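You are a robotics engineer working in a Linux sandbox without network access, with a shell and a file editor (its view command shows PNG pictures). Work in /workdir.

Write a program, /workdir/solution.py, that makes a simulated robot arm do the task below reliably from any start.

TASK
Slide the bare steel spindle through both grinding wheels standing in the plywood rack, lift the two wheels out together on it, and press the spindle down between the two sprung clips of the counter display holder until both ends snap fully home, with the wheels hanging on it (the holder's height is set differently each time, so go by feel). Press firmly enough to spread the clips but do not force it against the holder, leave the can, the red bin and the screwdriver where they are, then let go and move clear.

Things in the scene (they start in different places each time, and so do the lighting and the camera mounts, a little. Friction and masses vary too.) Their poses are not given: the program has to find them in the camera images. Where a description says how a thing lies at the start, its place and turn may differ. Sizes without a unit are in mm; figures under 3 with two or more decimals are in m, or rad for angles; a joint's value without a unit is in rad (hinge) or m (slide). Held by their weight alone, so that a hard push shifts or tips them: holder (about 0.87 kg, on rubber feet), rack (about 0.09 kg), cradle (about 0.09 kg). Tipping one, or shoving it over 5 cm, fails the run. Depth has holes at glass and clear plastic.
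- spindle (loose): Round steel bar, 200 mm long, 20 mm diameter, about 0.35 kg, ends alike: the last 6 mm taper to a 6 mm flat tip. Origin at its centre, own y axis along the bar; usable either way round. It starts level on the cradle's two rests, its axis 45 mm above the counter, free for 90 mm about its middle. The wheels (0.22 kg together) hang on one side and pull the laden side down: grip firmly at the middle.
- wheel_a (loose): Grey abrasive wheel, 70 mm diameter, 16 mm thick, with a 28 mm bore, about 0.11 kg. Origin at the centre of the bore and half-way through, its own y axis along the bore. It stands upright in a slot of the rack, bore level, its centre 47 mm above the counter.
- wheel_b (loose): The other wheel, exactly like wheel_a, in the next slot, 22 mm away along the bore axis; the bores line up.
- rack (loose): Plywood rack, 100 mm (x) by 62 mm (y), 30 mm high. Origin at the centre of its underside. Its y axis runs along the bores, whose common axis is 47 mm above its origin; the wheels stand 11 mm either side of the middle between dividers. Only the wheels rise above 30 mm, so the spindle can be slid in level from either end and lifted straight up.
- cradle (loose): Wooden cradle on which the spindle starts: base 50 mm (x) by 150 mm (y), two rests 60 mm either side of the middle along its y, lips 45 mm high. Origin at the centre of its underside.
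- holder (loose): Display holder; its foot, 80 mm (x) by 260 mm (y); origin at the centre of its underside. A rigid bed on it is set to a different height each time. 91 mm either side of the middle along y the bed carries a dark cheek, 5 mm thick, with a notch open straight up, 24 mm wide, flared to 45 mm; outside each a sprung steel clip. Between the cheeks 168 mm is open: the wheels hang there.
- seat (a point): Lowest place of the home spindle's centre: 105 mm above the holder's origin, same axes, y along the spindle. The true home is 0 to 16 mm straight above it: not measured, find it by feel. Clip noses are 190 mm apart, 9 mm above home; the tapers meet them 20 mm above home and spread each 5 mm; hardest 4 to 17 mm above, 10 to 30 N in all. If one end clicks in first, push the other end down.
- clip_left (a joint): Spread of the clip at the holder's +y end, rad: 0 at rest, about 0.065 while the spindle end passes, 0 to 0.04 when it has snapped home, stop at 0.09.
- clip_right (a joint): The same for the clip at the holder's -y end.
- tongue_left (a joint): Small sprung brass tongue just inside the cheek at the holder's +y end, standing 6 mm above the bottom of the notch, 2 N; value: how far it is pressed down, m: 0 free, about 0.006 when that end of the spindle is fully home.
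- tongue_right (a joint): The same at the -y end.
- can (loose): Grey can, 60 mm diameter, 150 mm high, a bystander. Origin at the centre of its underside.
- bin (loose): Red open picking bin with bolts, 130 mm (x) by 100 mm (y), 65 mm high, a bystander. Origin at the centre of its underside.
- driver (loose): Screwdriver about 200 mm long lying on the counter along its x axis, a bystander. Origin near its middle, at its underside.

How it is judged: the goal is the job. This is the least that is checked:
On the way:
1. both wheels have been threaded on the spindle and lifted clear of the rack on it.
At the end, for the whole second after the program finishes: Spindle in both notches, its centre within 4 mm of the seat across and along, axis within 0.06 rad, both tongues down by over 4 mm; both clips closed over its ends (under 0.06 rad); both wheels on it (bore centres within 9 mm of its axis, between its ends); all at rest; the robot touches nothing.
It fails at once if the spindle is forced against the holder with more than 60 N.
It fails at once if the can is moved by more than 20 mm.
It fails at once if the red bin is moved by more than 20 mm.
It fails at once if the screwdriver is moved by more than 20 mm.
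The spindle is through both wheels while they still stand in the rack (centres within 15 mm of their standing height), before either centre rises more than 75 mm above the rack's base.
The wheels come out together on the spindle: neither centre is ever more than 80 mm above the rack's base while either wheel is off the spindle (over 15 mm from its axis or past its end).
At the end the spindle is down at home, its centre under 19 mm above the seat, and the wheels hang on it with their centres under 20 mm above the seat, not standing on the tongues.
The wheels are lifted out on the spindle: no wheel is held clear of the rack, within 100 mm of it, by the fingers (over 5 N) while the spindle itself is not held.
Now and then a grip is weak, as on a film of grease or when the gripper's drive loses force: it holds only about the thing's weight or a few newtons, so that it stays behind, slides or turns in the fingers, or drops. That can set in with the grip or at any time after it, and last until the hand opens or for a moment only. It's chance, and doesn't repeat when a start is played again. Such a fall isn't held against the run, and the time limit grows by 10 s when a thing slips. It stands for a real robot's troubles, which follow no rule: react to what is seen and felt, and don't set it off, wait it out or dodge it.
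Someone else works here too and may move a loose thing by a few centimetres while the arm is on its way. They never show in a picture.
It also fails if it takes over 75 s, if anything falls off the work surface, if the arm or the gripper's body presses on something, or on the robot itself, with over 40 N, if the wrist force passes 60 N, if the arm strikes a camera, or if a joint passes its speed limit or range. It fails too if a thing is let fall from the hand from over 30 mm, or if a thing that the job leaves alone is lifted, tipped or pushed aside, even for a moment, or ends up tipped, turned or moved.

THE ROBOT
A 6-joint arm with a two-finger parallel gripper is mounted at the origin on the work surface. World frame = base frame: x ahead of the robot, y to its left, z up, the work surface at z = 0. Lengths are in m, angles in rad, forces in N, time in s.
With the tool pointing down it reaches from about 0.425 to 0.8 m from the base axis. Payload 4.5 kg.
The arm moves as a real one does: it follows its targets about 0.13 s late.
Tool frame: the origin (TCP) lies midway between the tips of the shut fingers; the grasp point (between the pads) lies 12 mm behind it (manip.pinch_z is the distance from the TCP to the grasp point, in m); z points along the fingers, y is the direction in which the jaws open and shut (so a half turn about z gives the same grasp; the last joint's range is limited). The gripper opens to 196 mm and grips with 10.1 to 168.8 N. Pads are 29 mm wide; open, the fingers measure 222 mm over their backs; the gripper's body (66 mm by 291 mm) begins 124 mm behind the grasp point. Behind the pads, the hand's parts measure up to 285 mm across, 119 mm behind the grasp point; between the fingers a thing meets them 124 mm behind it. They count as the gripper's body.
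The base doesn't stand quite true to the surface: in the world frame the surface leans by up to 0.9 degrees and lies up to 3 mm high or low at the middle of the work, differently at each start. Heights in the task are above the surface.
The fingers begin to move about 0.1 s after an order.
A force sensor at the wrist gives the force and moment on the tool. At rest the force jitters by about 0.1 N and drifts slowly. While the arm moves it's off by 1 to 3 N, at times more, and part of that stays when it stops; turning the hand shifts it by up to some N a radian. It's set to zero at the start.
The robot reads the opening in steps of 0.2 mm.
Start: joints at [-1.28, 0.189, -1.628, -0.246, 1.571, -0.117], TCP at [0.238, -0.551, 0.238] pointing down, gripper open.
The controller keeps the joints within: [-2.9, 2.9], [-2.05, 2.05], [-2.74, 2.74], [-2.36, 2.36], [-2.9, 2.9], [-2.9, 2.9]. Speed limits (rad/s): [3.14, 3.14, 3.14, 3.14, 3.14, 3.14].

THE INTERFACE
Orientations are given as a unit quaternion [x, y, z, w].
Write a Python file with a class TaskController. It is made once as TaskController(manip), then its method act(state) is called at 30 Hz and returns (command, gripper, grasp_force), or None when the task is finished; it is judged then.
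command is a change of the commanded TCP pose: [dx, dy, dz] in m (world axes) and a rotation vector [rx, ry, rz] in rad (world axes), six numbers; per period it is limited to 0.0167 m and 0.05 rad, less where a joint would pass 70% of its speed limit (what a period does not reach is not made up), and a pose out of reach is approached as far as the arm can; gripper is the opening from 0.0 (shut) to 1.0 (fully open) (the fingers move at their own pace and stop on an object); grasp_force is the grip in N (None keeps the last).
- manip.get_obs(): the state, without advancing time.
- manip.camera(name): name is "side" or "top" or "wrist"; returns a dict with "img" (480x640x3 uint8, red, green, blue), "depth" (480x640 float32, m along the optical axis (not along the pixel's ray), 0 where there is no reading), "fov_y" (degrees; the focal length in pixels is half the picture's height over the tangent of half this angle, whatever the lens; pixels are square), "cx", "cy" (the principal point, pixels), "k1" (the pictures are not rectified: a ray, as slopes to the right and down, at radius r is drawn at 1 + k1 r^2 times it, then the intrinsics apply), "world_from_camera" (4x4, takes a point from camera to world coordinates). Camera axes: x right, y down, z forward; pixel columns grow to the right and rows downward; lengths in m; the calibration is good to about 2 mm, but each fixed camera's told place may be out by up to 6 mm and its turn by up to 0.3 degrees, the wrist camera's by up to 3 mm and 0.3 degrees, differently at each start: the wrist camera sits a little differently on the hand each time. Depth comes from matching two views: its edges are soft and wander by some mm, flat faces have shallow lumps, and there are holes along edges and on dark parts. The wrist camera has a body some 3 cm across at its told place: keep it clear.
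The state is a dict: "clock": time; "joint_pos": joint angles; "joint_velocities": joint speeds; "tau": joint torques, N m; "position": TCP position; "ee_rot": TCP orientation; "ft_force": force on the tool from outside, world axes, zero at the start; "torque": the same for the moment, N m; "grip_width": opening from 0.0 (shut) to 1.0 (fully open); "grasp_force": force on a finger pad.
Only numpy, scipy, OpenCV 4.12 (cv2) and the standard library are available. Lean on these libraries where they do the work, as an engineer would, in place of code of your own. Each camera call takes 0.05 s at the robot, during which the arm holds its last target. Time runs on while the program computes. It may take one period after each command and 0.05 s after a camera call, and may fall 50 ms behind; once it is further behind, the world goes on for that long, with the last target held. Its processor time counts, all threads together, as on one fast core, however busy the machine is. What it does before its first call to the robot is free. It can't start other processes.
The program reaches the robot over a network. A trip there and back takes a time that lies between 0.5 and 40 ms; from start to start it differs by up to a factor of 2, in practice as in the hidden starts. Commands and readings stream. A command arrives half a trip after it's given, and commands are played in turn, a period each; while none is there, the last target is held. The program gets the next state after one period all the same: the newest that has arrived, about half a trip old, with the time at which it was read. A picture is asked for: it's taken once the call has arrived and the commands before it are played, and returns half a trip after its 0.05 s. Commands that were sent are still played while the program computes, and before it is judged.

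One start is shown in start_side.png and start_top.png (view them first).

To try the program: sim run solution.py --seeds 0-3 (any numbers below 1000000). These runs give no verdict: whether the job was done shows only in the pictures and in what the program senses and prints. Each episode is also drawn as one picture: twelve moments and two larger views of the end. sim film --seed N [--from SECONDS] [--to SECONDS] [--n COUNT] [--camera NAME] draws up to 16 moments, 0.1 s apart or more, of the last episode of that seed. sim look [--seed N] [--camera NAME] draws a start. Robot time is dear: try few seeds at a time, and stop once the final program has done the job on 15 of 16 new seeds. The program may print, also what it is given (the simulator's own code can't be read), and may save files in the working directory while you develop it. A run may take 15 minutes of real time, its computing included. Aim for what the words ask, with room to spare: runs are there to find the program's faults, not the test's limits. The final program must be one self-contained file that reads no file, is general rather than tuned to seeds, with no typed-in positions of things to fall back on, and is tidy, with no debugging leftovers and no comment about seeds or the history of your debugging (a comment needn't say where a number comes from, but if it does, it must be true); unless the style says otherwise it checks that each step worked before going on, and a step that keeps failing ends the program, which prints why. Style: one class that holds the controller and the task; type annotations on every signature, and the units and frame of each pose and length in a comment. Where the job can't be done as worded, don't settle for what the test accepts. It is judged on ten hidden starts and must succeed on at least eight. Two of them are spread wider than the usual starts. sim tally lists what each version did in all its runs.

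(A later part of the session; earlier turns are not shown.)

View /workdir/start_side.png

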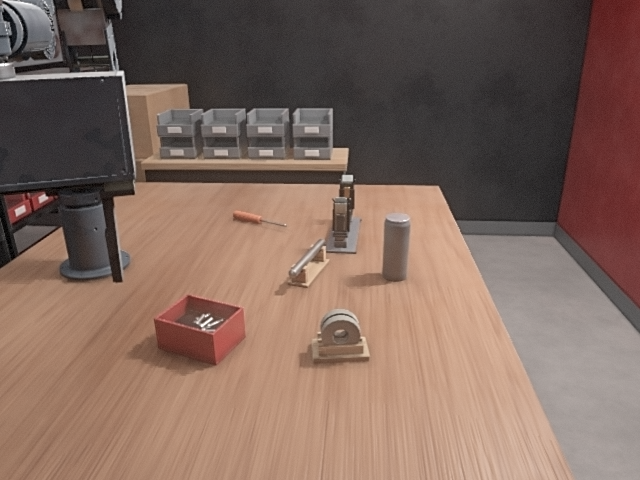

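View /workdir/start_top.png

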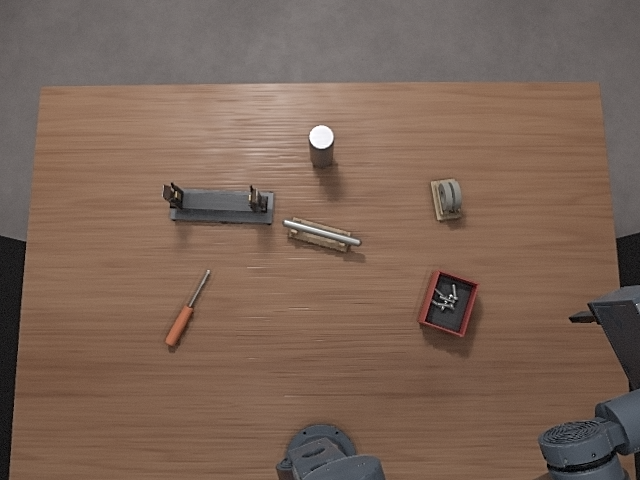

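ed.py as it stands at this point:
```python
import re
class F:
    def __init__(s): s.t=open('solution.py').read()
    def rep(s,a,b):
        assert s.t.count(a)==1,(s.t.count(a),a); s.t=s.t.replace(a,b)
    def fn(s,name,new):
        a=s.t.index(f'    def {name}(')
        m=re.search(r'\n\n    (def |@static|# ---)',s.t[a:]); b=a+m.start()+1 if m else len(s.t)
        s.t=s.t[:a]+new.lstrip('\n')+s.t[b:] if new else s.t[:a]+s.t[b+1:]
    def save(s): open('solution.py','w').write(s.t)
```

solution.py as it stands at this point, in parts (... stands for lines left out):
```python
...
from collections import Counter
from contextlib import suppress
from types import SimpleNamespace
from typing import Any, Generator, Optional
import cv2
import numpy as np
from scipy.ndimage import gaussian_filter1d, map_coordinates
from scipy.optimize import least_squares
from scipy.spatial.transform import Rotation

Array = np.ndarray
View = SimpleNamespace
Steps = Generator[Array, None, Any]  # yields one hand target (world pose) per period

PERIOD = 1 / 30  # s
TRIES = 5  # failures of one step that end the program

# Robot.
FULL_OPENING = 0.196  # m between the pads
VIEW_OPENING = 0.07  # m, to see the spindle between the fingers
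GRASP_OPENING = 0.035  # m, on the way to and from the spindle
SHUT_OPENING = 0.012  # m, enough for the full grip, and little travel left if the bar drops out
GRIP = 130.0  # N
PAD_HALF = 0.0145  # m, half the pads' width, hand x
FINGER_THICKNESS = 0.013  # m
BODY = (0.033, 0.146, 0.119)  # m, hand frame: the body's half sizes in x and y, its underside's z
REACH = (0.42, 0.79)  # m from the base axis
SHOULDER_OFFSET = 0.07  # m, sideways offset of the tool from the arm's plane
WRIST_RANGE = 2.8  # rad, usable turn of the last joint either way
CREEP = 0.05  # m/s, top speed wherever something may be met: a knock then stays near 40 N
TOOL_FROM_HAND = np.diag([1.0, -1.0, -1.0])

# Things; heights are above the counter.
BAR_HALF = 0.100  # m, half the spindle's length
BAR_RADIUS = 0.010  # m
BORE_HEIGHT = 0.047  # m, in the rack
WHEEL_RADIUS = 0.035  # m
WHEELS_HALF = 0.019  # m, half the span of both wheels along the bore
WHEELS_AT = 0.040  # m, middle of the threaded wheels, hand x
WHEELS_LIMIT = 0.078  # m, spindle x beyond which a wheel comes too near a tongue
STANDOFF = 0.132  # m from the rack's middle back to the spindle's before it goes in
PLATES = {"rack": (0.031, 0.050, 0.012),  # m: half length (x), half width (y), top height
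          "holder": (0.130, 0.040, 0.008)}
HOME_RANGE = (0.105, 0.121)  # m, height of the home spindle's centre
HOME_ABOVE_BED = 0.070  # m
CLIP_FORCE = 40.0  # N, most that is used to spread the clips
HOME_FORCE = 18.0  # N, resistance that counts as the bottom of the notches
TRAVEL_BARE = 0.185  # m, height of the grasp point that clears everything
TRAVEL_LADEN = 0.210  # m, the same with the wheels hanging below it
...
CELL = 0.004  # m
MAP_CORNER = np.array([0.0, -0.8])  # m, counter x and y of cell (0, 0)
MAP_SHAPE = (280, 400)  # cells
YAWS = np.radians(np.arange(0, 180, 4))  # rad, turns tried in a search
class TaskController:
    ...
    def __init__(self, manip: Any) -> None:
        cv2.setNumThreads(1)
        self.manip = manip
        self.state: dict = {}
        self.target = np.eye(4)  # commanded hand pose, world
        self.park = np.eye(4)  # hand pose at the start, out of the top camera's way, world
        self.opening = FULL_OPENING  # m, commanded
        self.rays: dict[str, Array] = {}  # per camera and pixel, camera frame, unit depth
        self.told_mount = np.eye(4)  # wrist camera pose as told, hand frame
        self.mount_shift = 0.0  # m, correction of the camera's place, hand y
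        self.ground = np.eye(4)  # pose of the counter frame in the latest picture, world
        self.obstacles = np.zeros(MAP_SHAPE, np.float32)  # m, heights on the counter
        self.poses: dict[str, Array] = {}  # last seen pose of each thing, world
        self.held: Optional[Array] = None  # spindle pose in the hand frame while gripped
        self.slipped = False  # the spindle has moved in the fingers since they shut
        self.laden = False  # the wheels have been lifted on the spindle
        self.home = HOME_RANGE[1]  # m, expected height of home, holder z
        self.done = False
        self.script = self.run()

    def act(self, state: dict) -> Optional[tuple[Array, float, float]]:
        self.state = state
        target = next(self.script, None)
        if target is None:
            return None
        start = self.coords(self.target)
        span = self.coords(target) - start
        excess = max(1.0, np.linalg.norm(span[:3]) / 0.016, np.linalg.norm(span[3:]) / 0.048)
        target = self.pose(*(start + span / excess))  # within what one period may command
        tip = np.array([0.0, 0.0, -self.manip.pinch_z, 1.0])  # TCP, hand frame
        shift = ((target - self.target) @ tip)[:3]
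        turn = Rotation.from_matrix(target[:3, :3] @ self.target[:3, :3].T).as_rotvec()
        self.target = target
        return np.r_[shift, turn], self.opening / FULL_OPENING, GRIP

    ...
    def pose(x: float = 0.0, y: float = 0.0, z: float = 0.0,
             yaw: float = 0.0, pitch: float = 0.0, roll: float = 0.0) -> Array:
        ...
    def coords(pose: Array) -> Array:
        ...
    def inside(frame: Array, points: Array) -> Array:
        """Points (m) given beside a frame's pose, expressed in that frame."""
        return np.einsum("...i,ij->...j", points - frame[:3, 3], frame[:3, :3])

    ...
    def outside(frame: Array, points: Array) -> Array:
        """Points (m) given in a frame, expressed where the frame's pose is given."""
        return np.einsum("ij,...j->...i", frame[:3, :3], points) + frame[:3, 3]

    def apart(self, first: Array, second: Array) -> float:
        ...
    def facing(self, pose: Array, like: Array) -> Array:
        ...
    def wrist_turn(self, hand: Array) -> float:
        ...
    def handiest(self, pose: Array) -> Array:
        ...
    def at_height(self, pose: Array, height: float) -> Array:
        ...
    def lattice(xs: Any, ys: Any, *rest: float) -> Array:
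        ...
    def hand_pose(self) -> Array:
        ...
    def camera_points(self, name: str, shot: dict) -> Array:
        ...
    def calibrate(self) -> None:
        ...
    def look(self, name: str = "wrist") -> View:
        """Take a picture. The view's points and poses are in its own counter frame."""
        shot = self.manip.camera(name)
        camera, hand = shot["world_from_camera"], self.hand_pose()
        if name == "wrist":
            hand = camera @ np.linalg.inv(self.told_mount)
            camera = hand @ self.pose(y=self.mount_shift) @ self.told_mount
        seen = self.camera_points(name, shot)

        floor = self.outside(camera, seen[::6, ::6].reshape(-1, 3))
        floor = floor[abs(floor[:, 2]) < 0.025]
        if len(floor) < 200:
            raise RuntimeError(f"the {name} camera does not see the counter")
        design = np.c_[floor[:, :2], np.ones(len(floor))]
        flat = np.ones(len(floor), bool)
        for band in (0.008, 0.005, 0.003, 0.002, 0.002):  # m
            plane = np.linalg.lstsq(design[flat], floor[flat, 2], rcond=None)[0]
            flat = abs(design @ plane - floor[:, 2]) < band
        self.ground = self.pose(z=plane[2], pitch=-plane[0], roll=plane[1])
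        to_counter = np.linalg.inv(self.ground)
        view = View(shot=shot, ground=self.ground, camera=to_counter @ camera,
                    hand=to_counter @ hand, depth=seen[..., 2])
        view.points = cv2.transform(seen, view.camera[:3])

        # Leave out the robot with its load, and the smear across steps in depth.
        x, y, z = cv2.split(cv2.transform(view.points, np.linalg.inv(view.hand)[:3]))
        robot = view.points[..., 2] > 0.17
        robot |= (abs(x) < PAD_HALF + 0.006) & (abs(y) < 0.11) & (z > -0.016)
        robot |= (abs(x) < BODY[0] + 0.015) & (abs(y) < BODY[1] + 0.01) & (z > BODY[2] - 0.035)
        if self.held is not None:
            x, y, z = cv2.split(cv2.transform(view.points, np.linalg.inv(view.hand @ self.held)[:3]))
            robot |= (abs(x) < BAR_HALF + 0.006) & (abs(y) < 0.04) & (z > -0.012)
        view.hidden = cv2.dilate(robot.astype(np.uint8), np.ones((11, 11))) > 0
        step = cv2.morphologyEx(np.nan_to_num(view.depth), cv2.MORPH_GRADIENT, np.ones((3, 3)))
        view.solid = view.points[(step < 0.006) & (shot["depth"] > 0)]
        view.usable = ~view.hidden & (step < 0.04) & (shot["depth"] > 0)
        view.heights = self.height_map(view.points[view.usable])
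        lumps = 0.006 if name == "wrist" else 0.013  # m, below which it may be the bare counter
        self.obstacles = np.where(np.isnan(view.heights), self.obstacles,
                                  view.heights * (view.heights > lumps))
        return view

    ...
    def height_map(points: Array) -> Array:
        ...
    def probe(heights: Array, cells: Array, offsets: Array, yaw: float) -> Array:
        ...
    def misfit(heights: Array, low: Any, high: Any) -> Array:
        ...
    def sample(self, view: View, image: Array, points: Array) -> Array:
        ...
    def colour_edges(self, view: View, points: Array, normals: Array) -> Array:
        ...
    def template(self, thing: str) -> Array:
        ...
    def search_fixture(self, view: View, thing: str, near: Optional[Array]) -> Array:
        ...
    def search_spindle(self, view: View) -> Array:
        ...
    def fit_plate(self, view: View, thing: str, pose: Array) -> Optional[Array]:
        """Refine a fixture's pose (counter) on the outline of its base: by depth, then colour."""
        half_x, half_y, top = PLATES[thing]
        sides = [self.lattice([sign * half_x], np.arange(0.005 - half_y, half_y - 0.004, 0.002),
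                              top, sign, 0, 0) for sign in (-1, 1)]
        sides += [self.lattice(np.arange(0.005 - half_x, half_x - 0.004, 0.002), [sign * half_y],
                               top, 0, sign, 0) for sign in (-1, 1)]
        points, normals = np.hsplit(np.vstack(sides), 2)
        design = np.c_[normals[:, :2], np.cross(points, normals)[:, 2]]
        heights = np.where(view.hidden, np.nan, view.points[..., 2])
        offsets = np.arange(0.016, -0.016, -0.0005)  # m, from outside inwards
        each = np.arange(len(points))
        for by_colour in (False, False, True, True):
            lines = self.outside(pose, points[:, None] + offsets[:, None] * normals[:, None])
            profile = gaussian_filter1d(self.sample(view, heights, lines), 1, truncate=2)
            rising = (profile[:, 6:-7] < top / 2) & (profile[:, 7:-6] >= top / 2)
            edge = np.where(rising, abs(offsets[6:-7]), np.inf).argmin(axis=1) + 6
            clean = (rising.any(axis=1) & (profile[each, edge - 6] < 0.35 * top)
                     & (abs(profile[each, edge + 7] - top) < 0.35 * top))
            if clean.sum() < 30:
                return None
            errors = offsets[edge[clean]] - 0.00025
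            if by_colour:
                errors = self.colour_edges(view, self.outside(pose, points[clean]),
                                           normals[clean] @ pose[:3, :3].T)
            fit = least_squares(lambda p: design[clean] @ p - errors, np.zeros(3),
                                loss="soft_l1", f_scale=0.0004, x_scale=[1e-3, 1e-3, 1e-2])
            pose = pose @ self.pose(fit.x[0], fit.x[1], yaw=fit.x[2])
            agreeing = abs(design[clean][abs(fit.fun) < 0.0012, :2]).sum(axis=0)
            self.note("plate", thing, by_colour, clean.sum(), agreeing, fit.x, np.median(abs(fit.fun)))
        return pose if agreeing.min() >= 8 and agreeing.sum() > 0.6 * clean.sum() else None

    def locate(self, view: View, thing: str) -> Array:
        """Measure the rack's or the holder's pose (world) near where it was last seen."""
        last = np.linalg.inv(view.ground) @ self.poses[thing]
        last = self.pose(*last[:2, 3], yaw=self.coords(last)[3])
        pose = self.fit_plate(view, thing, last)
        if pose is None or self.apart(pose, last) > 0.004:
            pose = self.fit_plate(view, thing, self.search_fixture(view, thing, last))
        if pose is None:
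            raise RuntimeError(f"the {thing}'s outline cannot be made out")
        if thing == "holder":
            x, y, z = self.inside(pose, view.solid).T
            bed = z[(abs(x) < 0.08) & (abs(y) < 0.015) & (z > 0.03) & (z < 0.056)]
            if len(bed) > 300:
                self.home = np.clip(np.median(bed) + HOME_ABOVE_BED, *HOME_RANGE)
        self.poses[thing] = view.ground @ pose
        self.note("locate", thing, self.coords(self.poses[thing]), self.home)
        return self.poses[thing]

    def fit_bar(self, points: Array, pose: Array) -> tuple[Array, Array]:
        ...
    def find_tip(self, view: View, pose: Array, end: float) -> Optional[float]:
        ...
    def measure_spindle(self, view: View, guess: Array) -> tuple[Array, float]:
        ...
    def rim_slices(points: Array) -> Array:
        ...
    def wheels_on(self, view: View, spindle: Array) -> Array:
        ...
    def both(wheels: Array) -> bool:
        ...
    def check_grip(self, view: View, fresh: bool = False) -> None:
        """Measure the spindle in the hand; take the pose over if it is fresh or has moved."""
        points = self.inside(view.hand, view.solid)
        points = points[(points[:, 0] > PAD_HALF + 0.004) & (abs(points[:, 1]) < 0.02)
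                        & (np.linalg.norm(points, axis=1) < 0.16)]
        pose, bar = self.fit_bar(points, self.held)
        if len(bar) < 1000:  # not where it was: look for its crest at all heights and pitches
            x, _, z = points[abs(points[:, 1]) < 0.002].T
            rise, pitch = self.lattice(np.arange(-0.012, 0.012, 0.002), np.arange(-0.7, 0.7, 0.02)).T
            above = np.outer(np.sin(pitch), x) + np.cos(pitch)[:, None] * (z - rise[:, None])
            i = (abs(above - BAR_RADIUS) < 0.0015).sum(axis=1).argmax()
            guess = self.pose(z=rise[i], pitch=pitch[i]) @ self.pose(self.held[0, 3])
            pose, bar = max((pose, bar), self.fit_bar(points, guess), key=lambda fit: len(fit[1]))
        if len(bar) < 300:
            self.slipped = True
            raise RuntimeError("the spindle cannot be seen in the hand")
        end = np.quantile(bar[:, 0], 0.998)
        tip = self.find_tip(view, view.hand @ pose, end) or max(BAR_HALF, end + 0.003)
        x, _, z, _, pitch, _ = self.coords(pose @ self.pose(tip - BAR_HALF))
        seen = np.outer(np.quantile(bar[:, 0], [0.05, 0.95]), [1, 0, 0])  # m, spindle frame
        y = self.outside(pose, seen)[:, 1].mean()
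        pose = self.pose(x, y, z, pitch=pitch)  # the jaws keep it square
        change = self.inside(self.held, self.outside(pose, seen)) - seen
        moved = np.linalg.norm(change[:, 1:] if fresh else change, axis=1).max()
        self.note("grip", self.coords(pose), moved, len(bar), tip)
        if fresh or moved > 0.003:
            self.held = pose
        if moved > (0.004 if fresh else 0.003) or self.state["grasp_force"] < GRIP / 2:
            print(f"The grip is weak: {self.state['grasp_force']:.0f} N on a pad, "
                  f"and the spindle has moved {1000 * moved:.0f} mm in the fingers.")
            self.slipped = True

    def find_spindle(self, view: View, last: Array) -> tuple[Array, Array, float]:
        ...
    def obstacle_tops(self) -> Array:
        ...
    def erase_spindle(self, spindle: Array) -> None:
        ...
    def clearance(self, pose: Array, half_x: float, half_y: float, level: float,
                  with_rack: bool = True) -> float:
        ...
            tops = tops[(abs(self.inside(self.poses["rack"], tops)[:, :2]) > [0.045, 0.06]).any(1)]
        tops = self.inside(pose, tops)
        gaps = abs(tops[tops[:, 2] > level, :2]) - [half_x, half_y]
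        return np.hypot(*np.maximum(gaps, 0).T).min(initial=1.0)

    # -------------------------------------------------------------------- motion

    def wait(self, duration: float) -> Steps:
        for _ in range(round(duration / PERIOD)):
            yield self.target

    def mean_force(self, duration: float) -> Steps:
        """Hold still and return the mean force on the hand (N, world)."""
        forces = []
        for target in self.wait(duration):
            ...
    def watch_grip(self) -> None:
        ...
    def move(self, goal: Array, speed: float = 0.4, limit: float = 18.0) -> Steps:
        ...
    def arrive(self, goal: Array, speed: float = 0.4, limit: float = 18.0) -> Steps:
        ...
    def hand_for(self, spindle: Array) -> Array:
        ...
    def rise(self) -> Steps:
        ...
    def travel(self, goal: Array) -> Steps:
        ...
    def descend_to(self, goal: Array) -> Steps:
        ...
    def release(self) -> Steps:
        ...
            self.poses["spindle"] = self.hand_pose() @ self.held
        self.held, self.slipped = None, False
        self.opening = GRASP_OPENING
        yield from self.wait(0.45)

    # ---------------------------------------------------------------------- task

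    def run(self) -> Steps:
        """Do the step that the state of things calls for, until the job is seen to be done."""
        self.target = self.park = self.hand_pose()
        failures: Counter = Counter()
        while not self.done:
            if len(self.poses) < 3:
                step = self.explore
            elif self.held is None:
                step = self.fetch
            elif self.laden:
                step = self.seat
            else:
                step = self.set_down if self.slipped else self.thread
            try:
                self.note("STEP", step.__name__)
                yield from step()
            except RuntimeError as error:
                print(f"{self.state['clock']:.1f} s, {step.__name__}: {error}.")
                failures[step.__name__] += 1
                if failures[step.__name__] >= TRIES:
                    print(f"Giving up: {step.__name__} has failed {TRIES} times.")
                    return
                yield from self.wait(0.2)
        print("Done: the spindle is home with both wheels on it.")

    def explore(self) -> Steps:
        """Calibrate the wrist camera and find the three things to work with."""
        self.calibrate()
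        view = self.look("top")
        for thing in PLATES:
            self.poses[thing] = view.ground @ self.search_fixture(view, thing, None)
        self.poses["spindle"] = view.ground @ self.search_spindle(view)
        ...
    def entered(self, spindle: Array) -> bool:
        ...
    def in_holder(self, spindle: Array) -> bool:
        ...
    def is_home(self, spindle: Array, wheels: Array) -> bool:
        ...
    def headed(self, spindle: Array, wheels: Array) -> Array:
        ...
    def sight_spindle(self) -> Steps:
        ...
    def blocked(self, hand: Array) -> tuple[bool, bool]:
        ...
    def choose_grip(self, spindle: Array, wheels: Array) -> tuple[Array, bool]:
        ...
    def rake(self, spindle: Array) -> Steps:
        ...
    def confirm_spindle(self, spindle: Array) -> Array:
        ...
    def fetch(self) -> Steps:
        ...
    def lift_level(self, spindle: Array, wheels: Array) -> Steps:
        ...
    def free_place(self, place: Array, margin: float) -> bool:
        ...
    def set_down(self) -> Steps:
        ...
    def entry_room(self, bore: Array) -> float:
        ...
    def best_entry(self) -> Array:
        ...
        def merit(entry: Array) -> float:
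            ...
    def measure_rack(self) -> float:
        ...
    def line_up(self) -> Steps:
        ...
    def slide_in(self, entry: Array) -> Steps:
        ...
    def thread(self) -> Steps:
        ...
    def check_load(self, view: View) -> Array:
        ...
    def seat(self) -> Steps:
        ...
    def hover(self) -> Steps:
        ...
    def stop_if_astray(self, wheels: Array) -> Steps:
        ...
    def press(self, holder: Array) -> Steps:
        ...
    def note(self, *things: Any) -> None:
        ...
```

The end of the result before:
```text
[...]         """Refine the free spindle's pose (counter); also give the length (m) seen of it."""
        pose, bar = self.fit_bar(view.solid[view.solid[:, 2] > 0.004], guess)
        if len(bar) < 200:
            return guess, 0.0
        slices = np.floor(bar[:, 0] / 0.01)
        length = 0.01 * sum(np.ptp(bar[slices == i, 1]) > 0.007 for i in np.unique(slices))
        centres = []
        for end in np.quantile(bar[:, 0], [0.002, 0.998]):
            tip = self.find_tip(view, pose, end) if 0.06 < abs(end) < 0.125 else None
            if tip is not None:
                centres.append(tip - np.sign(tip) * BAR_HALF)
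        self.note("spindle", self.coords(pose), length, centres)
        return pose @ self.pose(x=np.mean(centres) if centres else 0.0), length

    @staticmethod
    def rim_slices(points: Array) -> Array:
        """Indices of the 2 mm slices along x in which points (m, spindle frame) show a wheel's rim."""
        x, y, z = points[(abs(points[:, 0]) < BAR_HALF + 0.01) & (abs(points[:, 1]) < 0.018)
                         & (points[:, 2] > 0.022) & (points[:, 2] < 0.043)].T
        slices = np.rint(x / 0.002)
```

```bash
cd /workdir; python3 - <<'E'
from ed import F
import re
f=F()
f.rep('''np.arange(0.005 - half_y, half_y - 0.004, 0.002),''','''np.arange(0.003 - half_y, half_y - 0.0025, 0.001),''')
f.rep('''    def locate(self, view''','''    def locate(self, view''')
f.rep("TRIES = 5  # failures of one step that end the program","TRIES = 7  # runs of one step after which the program gives up")
f.fn('run','''
    def run(self) -> Steps:
        """Do the step that the state of things calls for, until the job is seen to be done."""
        self.target = self.park = self.hand_pose()
        tries: Counter = Counter()
        trouble = "the spindle does not stay home"
        while not self.done:
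            if len(self.poses) < 3:
                step = self.explore
            elif self.held is None:
                step = self.fetch
            elif self.laden:
                step = self.seat
            else:
                step = self.set_down if self.regrip else self.thread
            tries[step] += 1
            if tries[step] > TRIES:
                print(f"Giving up after {TRIES} tries at '{step.__name__}': {trouble}.")
                return
            try:
                yield from step()
            except RuntimeError as error:
                trouble = str(error)
                print(f"{self.state['clock']:.1f} s, {step.__name__}: {trouble}.")
                yield from self.wait(0.2)
        print("Done: the spindle is home with both wheels on it.")
''')
f.fn('note','')
f.t=re.sub(r' *self\.note\(.*\n','',f.t)
f.t=f.t.replace('self.slipped','self.regrip')
f.rep("# the spindle has moved in the fingers since they shut","# the grip is weak, has slipped or is off the middle")
f.rep("self.regrip = True  # as good as: it must be laid down and gripped at the middle","self.regrip = True")
f.rep('< GRIP / 2:','< 0.9 * GRIP:')
f.rep("CREEP = 0.05  # m/s, top speed wherever something may be met: a knock then stays near 40 N","CREEP = 0.05  # m/s, top speed for the last stretch before something may be met")
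f.rep('''        """Points (m) given beside a frame's pose, expressed in that frame."""''','''        """Express points (m) in a frame; they and the frame's pose share a parent frame."""''')
f.rep('''        """Points (m) given in a frame, expressed where the frame's pose is given."""''','''        """Express points (m) given in a frame in the parent frame of its pose."""''')
f.rep('''    def act(self, state: dict) -> Optional[tuple[Array, float, float]]:
''','''    def act(self, state: dict) -> Optional[tuple[Array, float, float]]:
        """Turn the script's next hand target into a change of the TCP pose (m, rad, world axes)."""
''')
f.rep('''    def wait(self, duration: float) -> Steps:
''','''    def wait(self, duration: float) -> Steps:
        """Hold the target for a duration (s)."""
''')
f.rep('''        """Take a picture. The view's points and poses are in its own counter frame."""''','''        """Take a picture and update the map of obstacles.

        In the view, ground is the pose of its own counter frame (world), and camera, hand (poses),
        points (m, per pixel), solid (m, points away from edges) and heights (m, map) are in that
        frame; depth (m, holes filled), hidden and usable (masks) are per pixel."""''')
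f.rep("0.025)) \n","") if False else None
f.t=f.t.rstrip()+'\n'
f.save()
E
awk 'length>104' solution.py; sed -n '/def wheels_on/,$p' solution.py
```

```text
        fingers = [hand @ self.pose(y=side * (GRASP_OPENING + FINGER_THICKNESS) / 2) for side in (-1, 1)]
    def wheels_on(self, view: View, spindle: Array) -> Array:
        """Spindle x (m) of each 2 mm slice that a wheel's rim covers; spindle: counter pose."""
        ahead = self.inside(view.hand, view.solid)[:, [0, 2]]
        points = view.solid[(ahead[:, 0] > PAD_HALF + 0.004) | (ahead[:, 1] < -0.02)]  # not fingers
        return 0.002 * self.rim_slices(self.inside(spindle, points))

    @staticmethod
    def both(wheels: Array) -> bool:
        """Whether slices as from wheels_on() are more than one wheel could cover."""
        return len(wheels) >= 9 and np.ptp(wheels) > 0.025

    def check_grip(self, view: View, fresh: bool = False) -> None:
        """Measure the spindle in the hand; take the pose over if it is fresh or has moved."""
        points = self.inside(view.hand, view.solid)
        points = points[(points[:, 0] > PAD_HALF + 0.004) & (abs(points[:, 1]) < 0.02)
                        & (np.linalg.norm(points, axis=1) < 0.16)]
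        pose, bar = self.fit_bar(points, self.held)
        if len(bar) < 1000:  # not where it was: look for its crest at all heights and pitches
            x, _, z = points[abs(points[:, 1]) < 0.002].T
            rise, pitch = self.lattice(np.arange(-0.012, 0.012, 0.002), np.arange(-0.7, 0.7, 0.02)).T
            above = np.outer(np.sin(pitch), x) + np.cos(pitch)[:, None] * (z - rise[:, None])
            i = (abs(above - BAR_RADIUS) < 0.0015).sum(axis=1).argmax()
            guess = self.pose(z=rise[i], pitch=pitch[i]) @ self.pose(self.held[0, 3])
            pose, bar = max((pose, bar), self.fit_bar(points, guess), key=lambda fit: len(fit[1]))
        if len(bar) < 300:
            self.regrip = True
            raise RuntimeError("the spindle cannot be seen in the hand")
        end = np.quantile(bar[:, 0], 0.998)
        tip = self.find_tip(view, view.hand @ pose, end) or max(BAR_HALF, end + 0.003)
        x, _, z, _, pitch, _ = self.coords(pose @ self.pose(tip - BAR_HALF))
        seen = np.outer(np.quantile(bar[:, 0], [0.05, 0.95]), [1, 0, 0])  # m, spindle frame
        y = self.outside(pose, seen)[:, 1].mean()
        pose = self.pose(x, y, z, pitch=pitch)  # the jaws keep it square
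        change = self.inside(self.held, self.outside(pose, seen)) - seen
        moved = np.linalg.norm(change[:, 1:] if fresh else change, axis=1).max()
        if fresh or moved > 0.003:
            self.held = pose
        if moved > (0.004 if fresh else 0.003) or self.state["grasp_force"] < 0.9 * GRIP:
            print(f"The grip is weak: {self.state['grasp_force']:.0f} N on a pad, "
                  f"and the spindle has moved {1000 * moved:.0f} mm in the fingers.")
            self.regrip = True

    def find_spindle(self, view: View, last: Array) -> tuple[Array, Array, float]:
        """Measure the free spindle, first where it was last seen (world pose), then anywhere.

        Returns its pose (world), its wheels as by wheels_on(), and the length (m) seen in all."""
        last = np.linalg.inv(view.ground) @ last
        pose, length = self.measure_spindle(view, last)
        wheels = self.wheels_on(view, pose)
        if length < 0.11 or self.apart(pose, last) > 0.012:
            pose, length = self.measure_spindle(view, self.facing(self.search_spindle(view), last))
            wheels = self.wheels_on(view, pose)
        return view.ground @ pose, wheels, length + 0.002 * min(len(wheels), 20)

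    def obstacle_tops(self) -> Array:
        """The top (m, world) of each occupied cell, in the order of np.nonzero."""
        cells = np.argwhere(self.obstacles)
        tops = np.c_[cells * CELL + MAP_CORNER, self.obstacles[tuple(cells.T)]]
        return self.outside(self.ground, tops)

    def erase_spindle(self, spindle: Array) -> None:
        """Take a spindle that has been picked up (world pose) off the map of obstacles."""
        x, y, _ = self.inside(spindle, self.obstacle_tops()).T
        width = WHEEL_RADIUS + 0.008 if self.laden else BAR_RADIUS + 0.005  # m
        self.obstacles[np.nonzero(self.obstacles)] *= (abs(x) > BAR_HALF + 0.006) | (abs(y) > width)

    def clearance(self, pose: Array, half_x: float, half_y: float, level: float,
                  with_rack: bool = True) -> float:
        """Distance (m) from a rectangle about a pose (world) to what rises above z = level in it."""
        tops = self.obstacle_tops()
        if not with_rack:
            tops = tops[(abs(self.inside(self.poses["rack"], tops)[:, :2]) > [0.045, 0.06]).any(1)]
        tops = self.inside(pose, tops)
        gaps = abs(tops[tops[:, 2] > level, :2]) - [half_x, half_y]
        return np.hypot(*np.maximum(gaps, 0).T).min(initial=1.0)

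    # -------------------------------------------------------------------- motion

    def wait(self, duration: float) -> Steps:
        """Hold the target for a duration (s)."""
        for _ in range(round(duration / PERIOD)):
            yield self.target

    def mean_force(self, duration: float) -> Steps:
        """Hold still and return the mean force on the hand (N, world)."""
        forces = []
        for target in self.wait(duration):
            forces.append(self.state["ft_force"])
            yield target
        return np.mean(forces, axis=0)

    def watch_grip(self) -> None:
        """Raise if the fingers have closed further than the held bar would let them."""
        if self.held is not None and self.state["grip_width"] * FULL_OPENING < 1.65 * BAR_RADIUS:
            self.poses["spindle"] = self.at_height(self.hand_pose(), BAR_RADIUS)
            self.held, self.regrip, self.opening = None, False, GRASP_OPENING
            raise RuntimeError("the spindle has left the fingers")

    def move(self, goal: Array, speed: float = 0.4, limit: float = 18.0) -> Steps:
        """Go straight to a hand pose (world) at up to speed (m/s); stop on a force over limit (N)."""
        start = self.coords(self.target)
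        span = self.coords(goal) - start
        length, turn = np.linalg.norm(span[:3]), np.linalg.norm(span[3:])
        duration = max(1.5 * length / speed, np.sqrt(6 * length / 1.4),  # 1.4 m/s^2
                       1.5 * turn / 1.3, np.sqrt(6 * turn / 5.0), 0.1)  # 1.3 rad/s, 5 rad/s^2
        unloaded = self.state["ft_force"]
        for share in np.linspace(0, 1, int(duration / PERIOD) + 2)[1:]:
            self.watch_grip()
            force = np.linalg.norm(self.state["ft_force"] - unloaded)
            if force > limit:
                stop = self.hand_pose()
                for _ in range(6):
                    yield stop
                raise RuntimeError(f"the hand met {force:.0f} N on its way")
            yield self.pose(*(start + share ** 2 * (3 - 2 * share) * span))

    def arrive(self, goal: Array, speed: float = 0.4, limit: float = 18.0) -> Steps:
        """Move and come to rest at a hand pose (world)."""
        for _ in range(2):
            yield from self.move(goal, speed, limit)
            for tick in range(18):
                self.watch_grip()
                error = self.apart(self.hand_pose(), goal)
                if tick >= 7 and error < 0.0008:
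                    break
                yield goal
            if error < 0.003:
                return
            self.target = self.hand_pose()  # the arm did not take up all of the commands
        raise RuntimeError(f"the hand stays {1000 * error:.0f} mm from its goal")

    def hand_for(self, spindle: Array) -> Array:
        """Hand pose (world) that puts the held spindle in a pose (world)."""
        return spindle @ np.linalg.inv(self.held)

    def rise(self) -> Steps:
        """Go straight up until the hand and its load are clear of everything."""
        clear = TRAVEL_LADEN if self.laden else TRAVEL_BARE
        height = self.inside(self.ground, self.target[:3, 3])[2]
        if height < clear - 0.005:
            yield from self.move(self.pose(z=clear - height) @ self.target, 0.3)

    def travel(self, goal: Array) -> Steps:
        """Rise, then go to a hand pose (world) that is clear of everything too."""
        yield from self.rise()
        yield from self.arrive(goal)

    def descend_to(self, goal: Array) -> Steps:
        """Go over a hand pose (world) at the present height, then straight down to it."""
        yield from self.move(self.pose(z=self.target[2, 3] - goal[2, 3]) @ goal)
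        yield from self.arrive(goal, 0.25, 10.0)

    def release(self) -> Steps:
        """Open the fingers, noting where that leaves the spindle."""
        if self.held is not None:
            self.poses["spindle"] = self.hand_pose() @ self.held
        self.held, self.regrip = None, False
        self.opening = GRASP_OPENING
        yield from self.wait(0.45)

    # ---------------------------------------------------------------------- task

    def run(self) -> Steps:
        """Do the step that the state of things calls for, until the job is seen to be done."""
        self.target = self.park = self.hand_pose()
        tries: Counter = Counter()
        trouble = "the spindle does not stay home"
        while not self.done:
            if len(self.poses) < 3:
                step = self.explore
            elif self.held is None:
                step = self.fetch
            elif self.laden:
                step = self.seat
            else:
                step = self.set_down if self.regrip else self.thread
            tries[step] += 1
            if tries[step] > TRIES:
                print(f"Giving up after {TRIES} tries at '{step.__name__}': {trouble}.")
                return
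            try:
                yield from step()
            except RuntimeError as error:
                trouble = str(error)
                print(f"{self.state['clock']:.1f} s, {step.__name__}: {trouble}.")
                yield from self.wait(0.2)
        print("Done: the spindle is home with both wheels on it.")

    def explore(self) -> Steps:
        """Calibrate the wrist camera and find the three things to work with."""
        self.calibrate()
        view = self.look("top")
        for thing in PLATES:
            self.poses[thing] = view.ground @ self.search_fixture(view, thing, None)
        self.poses["spindle"] = view.ground @ self.search_spindle(view)
        yield self.target

    def entered(self, spindle: Array) -> bool:
        """Whether a spindle (world pose) has its +x end in the wheels where the rack stands."""
        rack = self.facing(self.poses["rack"], spindle)
        x, y, z = self.inside(spindle, self.outside(rack, np.array([-WHEELS_HALF, 0, BORE_HEIGHT])))
        return -0.02 < x < BAR_HALF + 0.003 and np.hypot(y, z) < 0.014

    def in_holder(self, spindle: Array) -> bool:
        """Whether a spindle (world pose) lies in the holder's notches, home or not."""
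        notches = self.lattice([-0.091, 0.091], [0], self.home)
        x, y, z = self.inside(spindle, self.outside(self.poses["holder"], notches)).T
        return abs(x.mean()) < 0.06 and abs(y).max() < 0.012 and -0.03 < z.min() and z.max() < 0.007

    def is_home(self, spindle: Array, wheels: Array) -> bool:
        """Whether a spindle (world pose) is down on both tongues with its wheels between them."""
        ends = self.outside(spindle, np.array([[-0.086, 0, 0], [0.086, 0, 0]]))
        _, y, z = self.inside(self.poses["holder"], ends).T
        return abs(y).max() < 0.004 and z.max() < self.home + 0.0017 and wheels.max() < 0.086

    # Fetching the spindle: at first from the cradle, later from wherever it has come to lie.

    def headed(self, spindle: Array, wheels: Array) -> Array:
        """The spindle's pose (world) or its half turn: +x to the wheels, else as is handiest."""
        turned = spindle @ self.pose(yaw=np.pi)
        if len(wheels) > 3:
            return spindle if wheels.mean() > -0.01 else turned
        return next(filter(self.entered, (spindle, turned)), self.handiest(spindle))

    def sight_spindle(self) -> Steps:
        """Look the free spindle over from above; return its pose (world) and wheels_on() it."""
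        spindle = self.poses["spindle"]
        if not self.laden:
            spindle = self.headed(spindle, np.empty(0))
        for _ in range(4):
            height = max(self.inside(self.ground, spindle[:3, 3])[2] + 0.15, TRAVEL_LADEN)
            yield from self.travel(self.at_height(spindle, height) @ self.pose(x=-0.055))
            view = self.look()
            last = spindle
            spindle, wheels, length = self.find_spindle(view, last)
            for thing in PLATES if len(wheels) else ():
                if np.hypot(*(self.poses[thing] - spindle)[:2, 3]) < 0.13:
                    with suppress(RuntimeError):  # its last pose will do if it is covered
                        self.locate(view, thing)
            if self.in_holder(spindle):  # the clips hide the tips, but they also centre them
                spindle = spindle @ self.pose(self.inside(spindle, self.outside(
                    self.poses["holder"], np.array([0, 0, self.home])))[0])
                wheels = self.wheels_on(view, np.linalg.inv(view.ground) @ spindle)
            self.poses["spindle"] = spindle = self.headed(spindle, wheels)
            if self.apart(last, spindle) < 0.05:
                if length > 0.145:
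                    return spindle, wheels
                break
        raise RuntimeError("the spindle is not in sight")

    def blocked(self, hand: Array) -> tuple[bool, bool]:
        """Whether the body, and whether a finger, would meet something at a hand pose (world)."""
        fingers = [hand @ self.pose(y=side * (GRASP_OPENING + FINGER_THICKNESS) / 2) for side in (-1, 1)]
        return (self.clearance(hand, *BODY[:2], BODY[2] - 0.003) == 0,
                any(self.clearance(finger, PAD_HALF, FINGER_THICKNESS / 2, -self.manip.pinch_z) == 0
                    for finger in fingers))

    def choose_grip(self, spindle: Array, wheels: Array) -> tuple[Array, bool]:
        """Hand pose (spindle frame) nearest the middle with room for it; spindle: world pose.

        Also tells whether the fingers have room there, since there may be no such place."""
        nearest = wheels.min() - PAD_HALF - 0.006 if len(wheels) > 3 else BAR_HALF  # m, spindle x
        dip = self.manip.pinch_z + PAD_HALF * abs(spindle[2, 0])  # m, fingertips below the hand
        options = []
        for along in np.minimum(np.linspace(-0.09, 0.09, 19), nearest):
            spare = self.inside(self.ground, (spindle @ self.pose(along))[:3, 3])[2] - dip
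            grip = self.pose(along, z=max(0.0, 0.0025 - spare))
            body, finger = self.blocked(spindle @ grip)
            if not body:
                options.append((finger, abs(along), grip))
        if not options:
            raise RuntimeError("there is no room for the gripper's body over the spindle")
        finger, _, grip = min(options, key=lambda option: option[:2])
        return grip, not finger
< truncated lines 276-295 >
...e RuntimeError("the spindle has moved")
        return view.ground @ pose

    def fetch(self) -> Steps:
        """Find the free spindle and, unless it is home already, grip it and lift it level."""
        yield from self.rise()
        self.opening = VIEW_OPENING
        try:
            spindle, wheels = yield from self.sight_spindle()
        except RuntimeError as error:
            print(f"Surveying the counter again: {error}.")
            yield from self.travel(self.park)
            view = self.look("top")
            self.poses["spindle"] = self.handiest(view.ground @ self.search_spindle(view))
            spindle, wheels = yield from self.sight_spindle()
        entered, in_holder = self.entered(spindle), self.in_holder(spindle)
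        self.laden = self.both(wheels) and not entered
        if self.laden and in_holder and self.is_home(spindle, wheels):
            self.done = True
            return
        if len(wheels) > 3 and not (self.laden or entered):
            raise RuntimeError("a wheel has come off the spindle")

        self.opening = GRASP_OPENING
        grip, roomy = self.choose_grip(spindle, wheels)
        central = abs(grip[0, 3]) < 0.015
        if not (central and roomy) and self.inside(self.ground, spindle[:3, 3])[2] < 0.013:
            yield from self.rake(spindle)
        yield from self.descend_to(spindle @ grip @ self.pose(z=0.035))
        if central and not len(wheels):
            spindle = self.confirm_spindle(spindle)
        yield from self.arrive(spindle @ grip, CREEP if roomy else CREEP / 2, 8.0)
        if central and not len(wheels):
            self.confirm_spindle(spindle)
        self.opening = SHUT_OPENING
        yield from self.wait(0.5)
        width = self.state["grip_width"] * FULL_OPENING
        if abs(width - 2 * BAR_RADIUS) > 0.003:
            yield from self.release()
            raise RuntimeError(f"the fingers stopped {1000 * width:.0f} mm apart")
        self.held = np.linalg.inv(grip)
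        if not (entered or in_holder):
            yield from self.lift_level(spindle, wheels)
            self.erase_spindle(spindle)
        if central or len(wheels):
            self.check_grip(self.look(), fresh=True)
        if self.regrip and not self.laden:
            yield from self.arrive(self.hand_for(spindle), CREEP, 8.0)
            yield from self.release()
            raise RuntimeError("the spindle has to be gripped afresh")
        if abs(self.held[0, 3]) > 0.015 and not len(wheels):
            self.regrip = True

    def lift_level(self, spindle: Array, wheels: Array) -> Steps:
        """Level the spindle just gripped (world pose) and lift it off what it lies on."""
        ends = np.array([[wheels.mean() if self.laden else BAR_HALF, 0, 0], [-BAR_HALF, 0, 0]])
        top = self.inside(self.ground, self.outside(spindle, ends))[:, 2].max()
        if self.laden and wheels.max() > WHEELS_LIMIT - 0.004 and top < WHEEL_RADIUS + 0.005:
            # The wheels stand on the counter: push the spindle further through them.
            spindle = self.at_height(spindle, WHEEL_RADIUS)
            yield from self.arrive(self.hand_for(spindle), 0.04, 10.0)
            spindle = spindle @ self.pose(wheels.max() - WHEELS_AT - WHEELS_HALF - 0.003)
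            yield from self.arrive(self.hand_for(spindle), 0.04, 8.0)
        yield from self.arrive(self.hand_for(self.at_height(spindle, top + 0.025)), 0.1)

    def free_place(self, place: Array, margin: float) -> bool:
        """Whether a spindle can be laid in a pose (world) with a margin (m) all round."""
        floor = -self.inside(self.ground, place[:3, 3])[2]
        return (0.45 < np.hypot(*place[:2, 3]) < 0.74 and self.wrist_turn(place) < WRIST_RANGE
                and self.clearance(place, BAR_HALF + 0.02, 0.035, floor) > margin
                and self.clearance(place, *BODY[:2], BODY[2] - 0.03) > margin)

    def set_down(self) -> Steps:
        """Lay the spindle on the nearest free part of the counter, to grip it afresh."""
        height = WHEEL_RADIUS - 0.004 if self.laden else BAR_RADIUS  # m, of its axis
        here = self.at_height(self.target @ self.held, height)
        shifts = self.lattice(np.linspace(-0.45, 0.45, 31), np.linspace(-0.45, 0.45, 31))
        places = (here @ self.pose(*shift) for shift in shifts[np.hypot(*shifts.T).argsort()])
        place = next((place for place in places if self.free_place(place, 0.03)), None)
        if place is None:
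            raise RuntimeError("there is no room to lay the spindle down")
        yield from self.travel(self.hand_for(self.at_height(place, TRAVEL_LADEN)))
        self.look()
        if not self.free_place(place, 0.015):
            raise RuntimeError("the place for the spindle is not free after all")
        hand = self.hand_for(place)
        shortfall = self.manip.pinch_z + 0.002 - self.inside(self.ground, hand[:3, 3])[2]
        hand = self.pose(z=max(0.0, shortfall)) @ hand  # keeps the fingertips off the counter
        with suppress(RuntimeError):  # touching down early is as good
            yield from self.move(self.pose(z=0.03) @ hand, 0.2, 10.0)
            yield from self.arrive(hand, CREEP, 8.0)
        yield from self.release()

    def entry_room(self, bore: Array) -> float:
        """Room (m) to spare for a spindle that goes in along +x of a pose (world) in the bores."""
        hand = bore @ self.pose(-STANDOFF)
        room = min(self.clearance(hand, BAR_HALF, BAR_RADIUS, -0.018, with_rack=False),
                   self.clearance(hand @ self.pose(0.045), 0.06, 0.022, -0.018, with_rack=False))
        reach = np.hypot(*hand[:2, 3])
        excess = max(0.0, reach - REACH[1], REACH[0] - reach, self.wrist_turn(hand) - WRIST_RANGE)
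        return min(room, 0.035) - excess

    def best_entry(self) -> Array:
        """The way in with most room, as a pose in the rack frame at the middle of the bores.

        Either end will do; going in a little downhill keeps the tail over low things."""
        def merit(entry: Array) -> float:
            bore = self.poses["rack"] @ entry
            turn = abs(self.coords(bore)[3] - self.coords(self.target)[3])
            return self.entry_room(bore) - 0.002 * turn - 0.25 * abs(entry[2, 0])

        return max((self.pose(z=BORE_HEIGHT, yaw=yaw, pitch=pitch)
                    for yaw in (0.0, np.pi) for pitch in (0.0, 0.1)), key=merit)

    def measure_rack(self) -> float:
        """Look at the rack and the held spindle; return how far (m) the rack is from before."""
        view = self.look()
        self.check_grip(view)
        if self.regrip:
            raise RuntimeError("the grip is weak")
        last = self.poses["rack"]
        return self.apart(self.locate(view, "rack"), last)

    def line_up(self) -> Steps:
        """Bring the tip in front of the bores, measuring at each stop; return best_entry()."""
        self.look("top")
        entry = self.best_entry()
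        above = self.at_height(self.poses["rack"] @ entry, TRAVEL_BARE) @ self.pose(-0.09)
        yield from self.travel(self.hand_for(above))
        self.measure_rack()
        room = self.entry_room(self.poses["rack"] @ entry)
        if room < 0.008 and self.entry_room(self.poses["rack"] @ self.best_entry()) > room + 0.01:
            raise RuntimeError("there is a better way into the rack")
        for rise, speed, limit in ((0.055, 0.25, 10.0), (0.0, CREEP, 6.0)):  # m, m/s, N
            goal = self.pose(z=rise) @ entry @ self.pose(-STANDOFF)  # spindle pose, rack frame
            yield from self.arrive(self.hand_for(self.poses["rack"] @ goal), speed, limit)
            if self.measure_rack() > 0.008:
                raise RuntimeError("the rack has been moved")
        return entry

    def slide_in(self, entry: Array) -> Steps:
        """Slide the spindle in along an entry (rack frame), checking that the rack stays put."""
        start = self.inside(self.poses["rack"] @ entry, (self.target @ self.held)[:3, 3])[0]
        end = self.held[0, 3] - WHEELS_AT  # m, like the stops: the spindle's middle, entry x
        for stop in [x for x in (-0.108, -0.076) if x > start + 0.005] + [end]:
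            goal = self.poses["rack"] @ entry @ self.pose(stop)
            yield from self.arrive(self.hand_for(goal), CREEP, 4.0)
            if self.measure_rack() > 0.008:
                raise RuntimeError("the spindle pushes the rack along")

    def thread(self) -> Steps:
        """Slide the spindle through both wheels and lift them out of the rack."""
        spindle = self.target @ self.held
        if self.entered(spindle):
            self.poses["rack"] = self.facing(self.poses["rack"], spindle)
            entry = self.pose(z=BORE_HEIGHT)
            bore = self.poses["rack"] @ entry
            level = bore @ self.pose(self.inside(bore, spindle[:3, 3])[0])
            yield from self.arrive(self.hand_for(level), 0.03, 12.0)
        else:
            entry = yield from self.line_up()
        try:
            yield from self.slide_in(entry)
        except RuntimeError:
            if self.regrip:
                yield from self.release()
            elif self.held is not None:
                depth = self.inside(self.poses["rack"] @ entry, self.target[:3, 3])[0]
                yield from self.arrive(self.target @ self.pose(-STANDOFF - 0.005 - depth), 0.06)
            raise
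        threaded = self.target
        yield from self.arrive(self.pose(z=0.012) @ threaded, 0.05, 10.0)
        with suppress(RuntimeError):  # a spindle out of sight counts as slipped
            self.check_grip(self.look())
        if self.regrip:
            yield from self.arrive(threaded, 0.04)
            yield from self.release()
            raise RuntimeError("the grip gave way under the wheels")
        self.laden = True
        yield from self.arrive(self.pose(z=0.045) @ threaded, 0.1, 10.0)
        self.check_load(self.look())

    # Seating.

    def check_load(self, view: View) -> Array:
        """Check the grip and that both wheels hang on the spindle; return wheels_on() it."""
        self.check_grip(view)
        wheels = self.wheels_on(view, view.hand @ self.held)
        if not self.both(wheels):
            raise RuntimeError("the wheels are not both on the spindle")
        return wheels

    def seat(self) -> Steps:
        """Carry the laden spindle over the holder, press it home and let go."""
        if not self.in_holder(self.target @ self.held):
            yield from self.hover()
        holder = self.facing(self.poses["holder"], self.target)
        try:
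            yield from self.press(holder)
        except RuntimeError:
            if self.held is not None and self.inside(
                    holder, (self.hand_pose() @ self.held)[:3, 3])[2] < self.home + 0.012:
                yield from self.release()  # the clips may have it: do not pull
            elif self.held is not None:
                yield from self.arrive(self.pose(z=0.04) @ self.target, 0.1, 2 * CLIP_FORCE)
            raise
        yield from self.release()

    def hover(self) -> Steps:
        """Measure the holder from beside it, then hold the spindle just over its notches."""
        holder = self.poses["holder"] = self.handiest(self.poses["holder"])
        sides = [holder @ self.pose(-0.05, side * 0.125, TRAVEL_LADEN + 0.02) for side in (-1, 1)]
        beside = min(sides, key=lambda pose: abs(np.hypot(*pose[:2, 3]) - 0.58))
        yield from self.travel(self.hand_for(beside))
        view = self.look()
        wheels = self.check_load(view)
        holder = self.locate(view, "holder")
        yield from self.stop_if_astray(wheels)
        yield from self.arrive(self.hand_for(holder @ self.pose(z=TRAVEL_LADEN)))
        for rise in (0.072, 0.042):  # m above home: the wheels, then the bar, just over the clips
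            yield from self.arrive(self.hand_for(holder @ self.pose(z=self.home + rise)), CREEP, 6.0)
            view = self.look()
            wheels = self.check_load(view)
            # Only the far end shows from here: it tells of a shift, but little of the turn.
            far_end = np.array([BAR_HALF, 0, 0])
            shift = self.outside(self.locate(view, "holder"), far_end) - self.outside(holder, far_end)
            if np.linalg.norm(shift) > 0.004 or self.apart(self.poses["holder"], holder) > 0.008:
                raise RuntimeError("the holder has been moved")
            self.poses["holder"] = holder = self.pose(*shift) @ holder
            yield from self.stop_if_astray(wheels)
        yield from self.arrive(self.hand_for(holder @ self.pose(z=self.home + 0.028)), CREEP, 5.0)

    def stop_if_astray(self, wheels: Array) -> Steps:
        """If the wheels (as by wheels_on()) would not fit between the tongues, lay it all down."""
        if wheels.max() > WHEELS_LIMIT:
            yield from self.set_down()
            raise RuntimeError("the wheels have slid towards the tip")

    def press(self, holder: Array) -> Steps:
        """Press the spindle down through the clips, yielding sideways, until it bottoms out."""
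        unloaded = yield from self.mean_force(0.15)
        start = self.coords(np.linalg.inv(holder) @ self.target @ self.held)
        command = start.copy()  # as by coords(): the spindle in the holder frame
        firm = 0  # periods for which it has stood firm at the bottom
        for _ in range(round(9.0 / PERIOD)):
            self.watch_grip()
            force = (self.state["ft_force"] - unloaded) @ holder[:3, :3]  # N, holder frame
            height = self.inside(holder, (self.hand_pose() @ self.held)[:3, 3])[2]
            low = height < self.home + 0.003
            firm = firm + 1 if low and force[2] > HOME_FORCE else 0
            if firm >= 5:
                break
            if height < self.home - 0.005:
                raise RuntimeError("the spindle slides in the fingers instead of going home")
            if not low and (abs(force[:2]) > np.array([12.0, 5.0]) + 0.15 * abs(force[2])).any():
                raise RuntimeError("the spindle bears sideways on the holder")
            allowed = HOME_FORCE + 5 if low else CLIP_FORCE
            fastest = np.interp(command[2] - self.home, [0.002, 0.007], [0.004, 0.011])  # m/s
            command[2] -= PERIOD * np.clip(0.0007 * (allowed - force[2]), -0.01, fastest)
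            sideways = force[:2] - np.clip(force[:2], -1.5, 1.5)
            command[:2] += PERIOD * np.clip(0.00025 * sideways, -0.003, 0.003)
            command[3:] = start[3:] * np.clip(  # level by the time it is home
                (command[2] - self.home) / max(start[2] - self.home, 0.001), 0, 1)
            yield self.hand_for(holder @ self.pose(*command))
        else:
            raise RuntimeError("the spindle does not go down through the clips")
        command[2] = height  # take the strain off the arm before letting go
        yield from self.move(self.hand_for(holder @ self.pose(*command)), 0.03, CLIP_FORCE)
        yield from self.wait(0.15)
```

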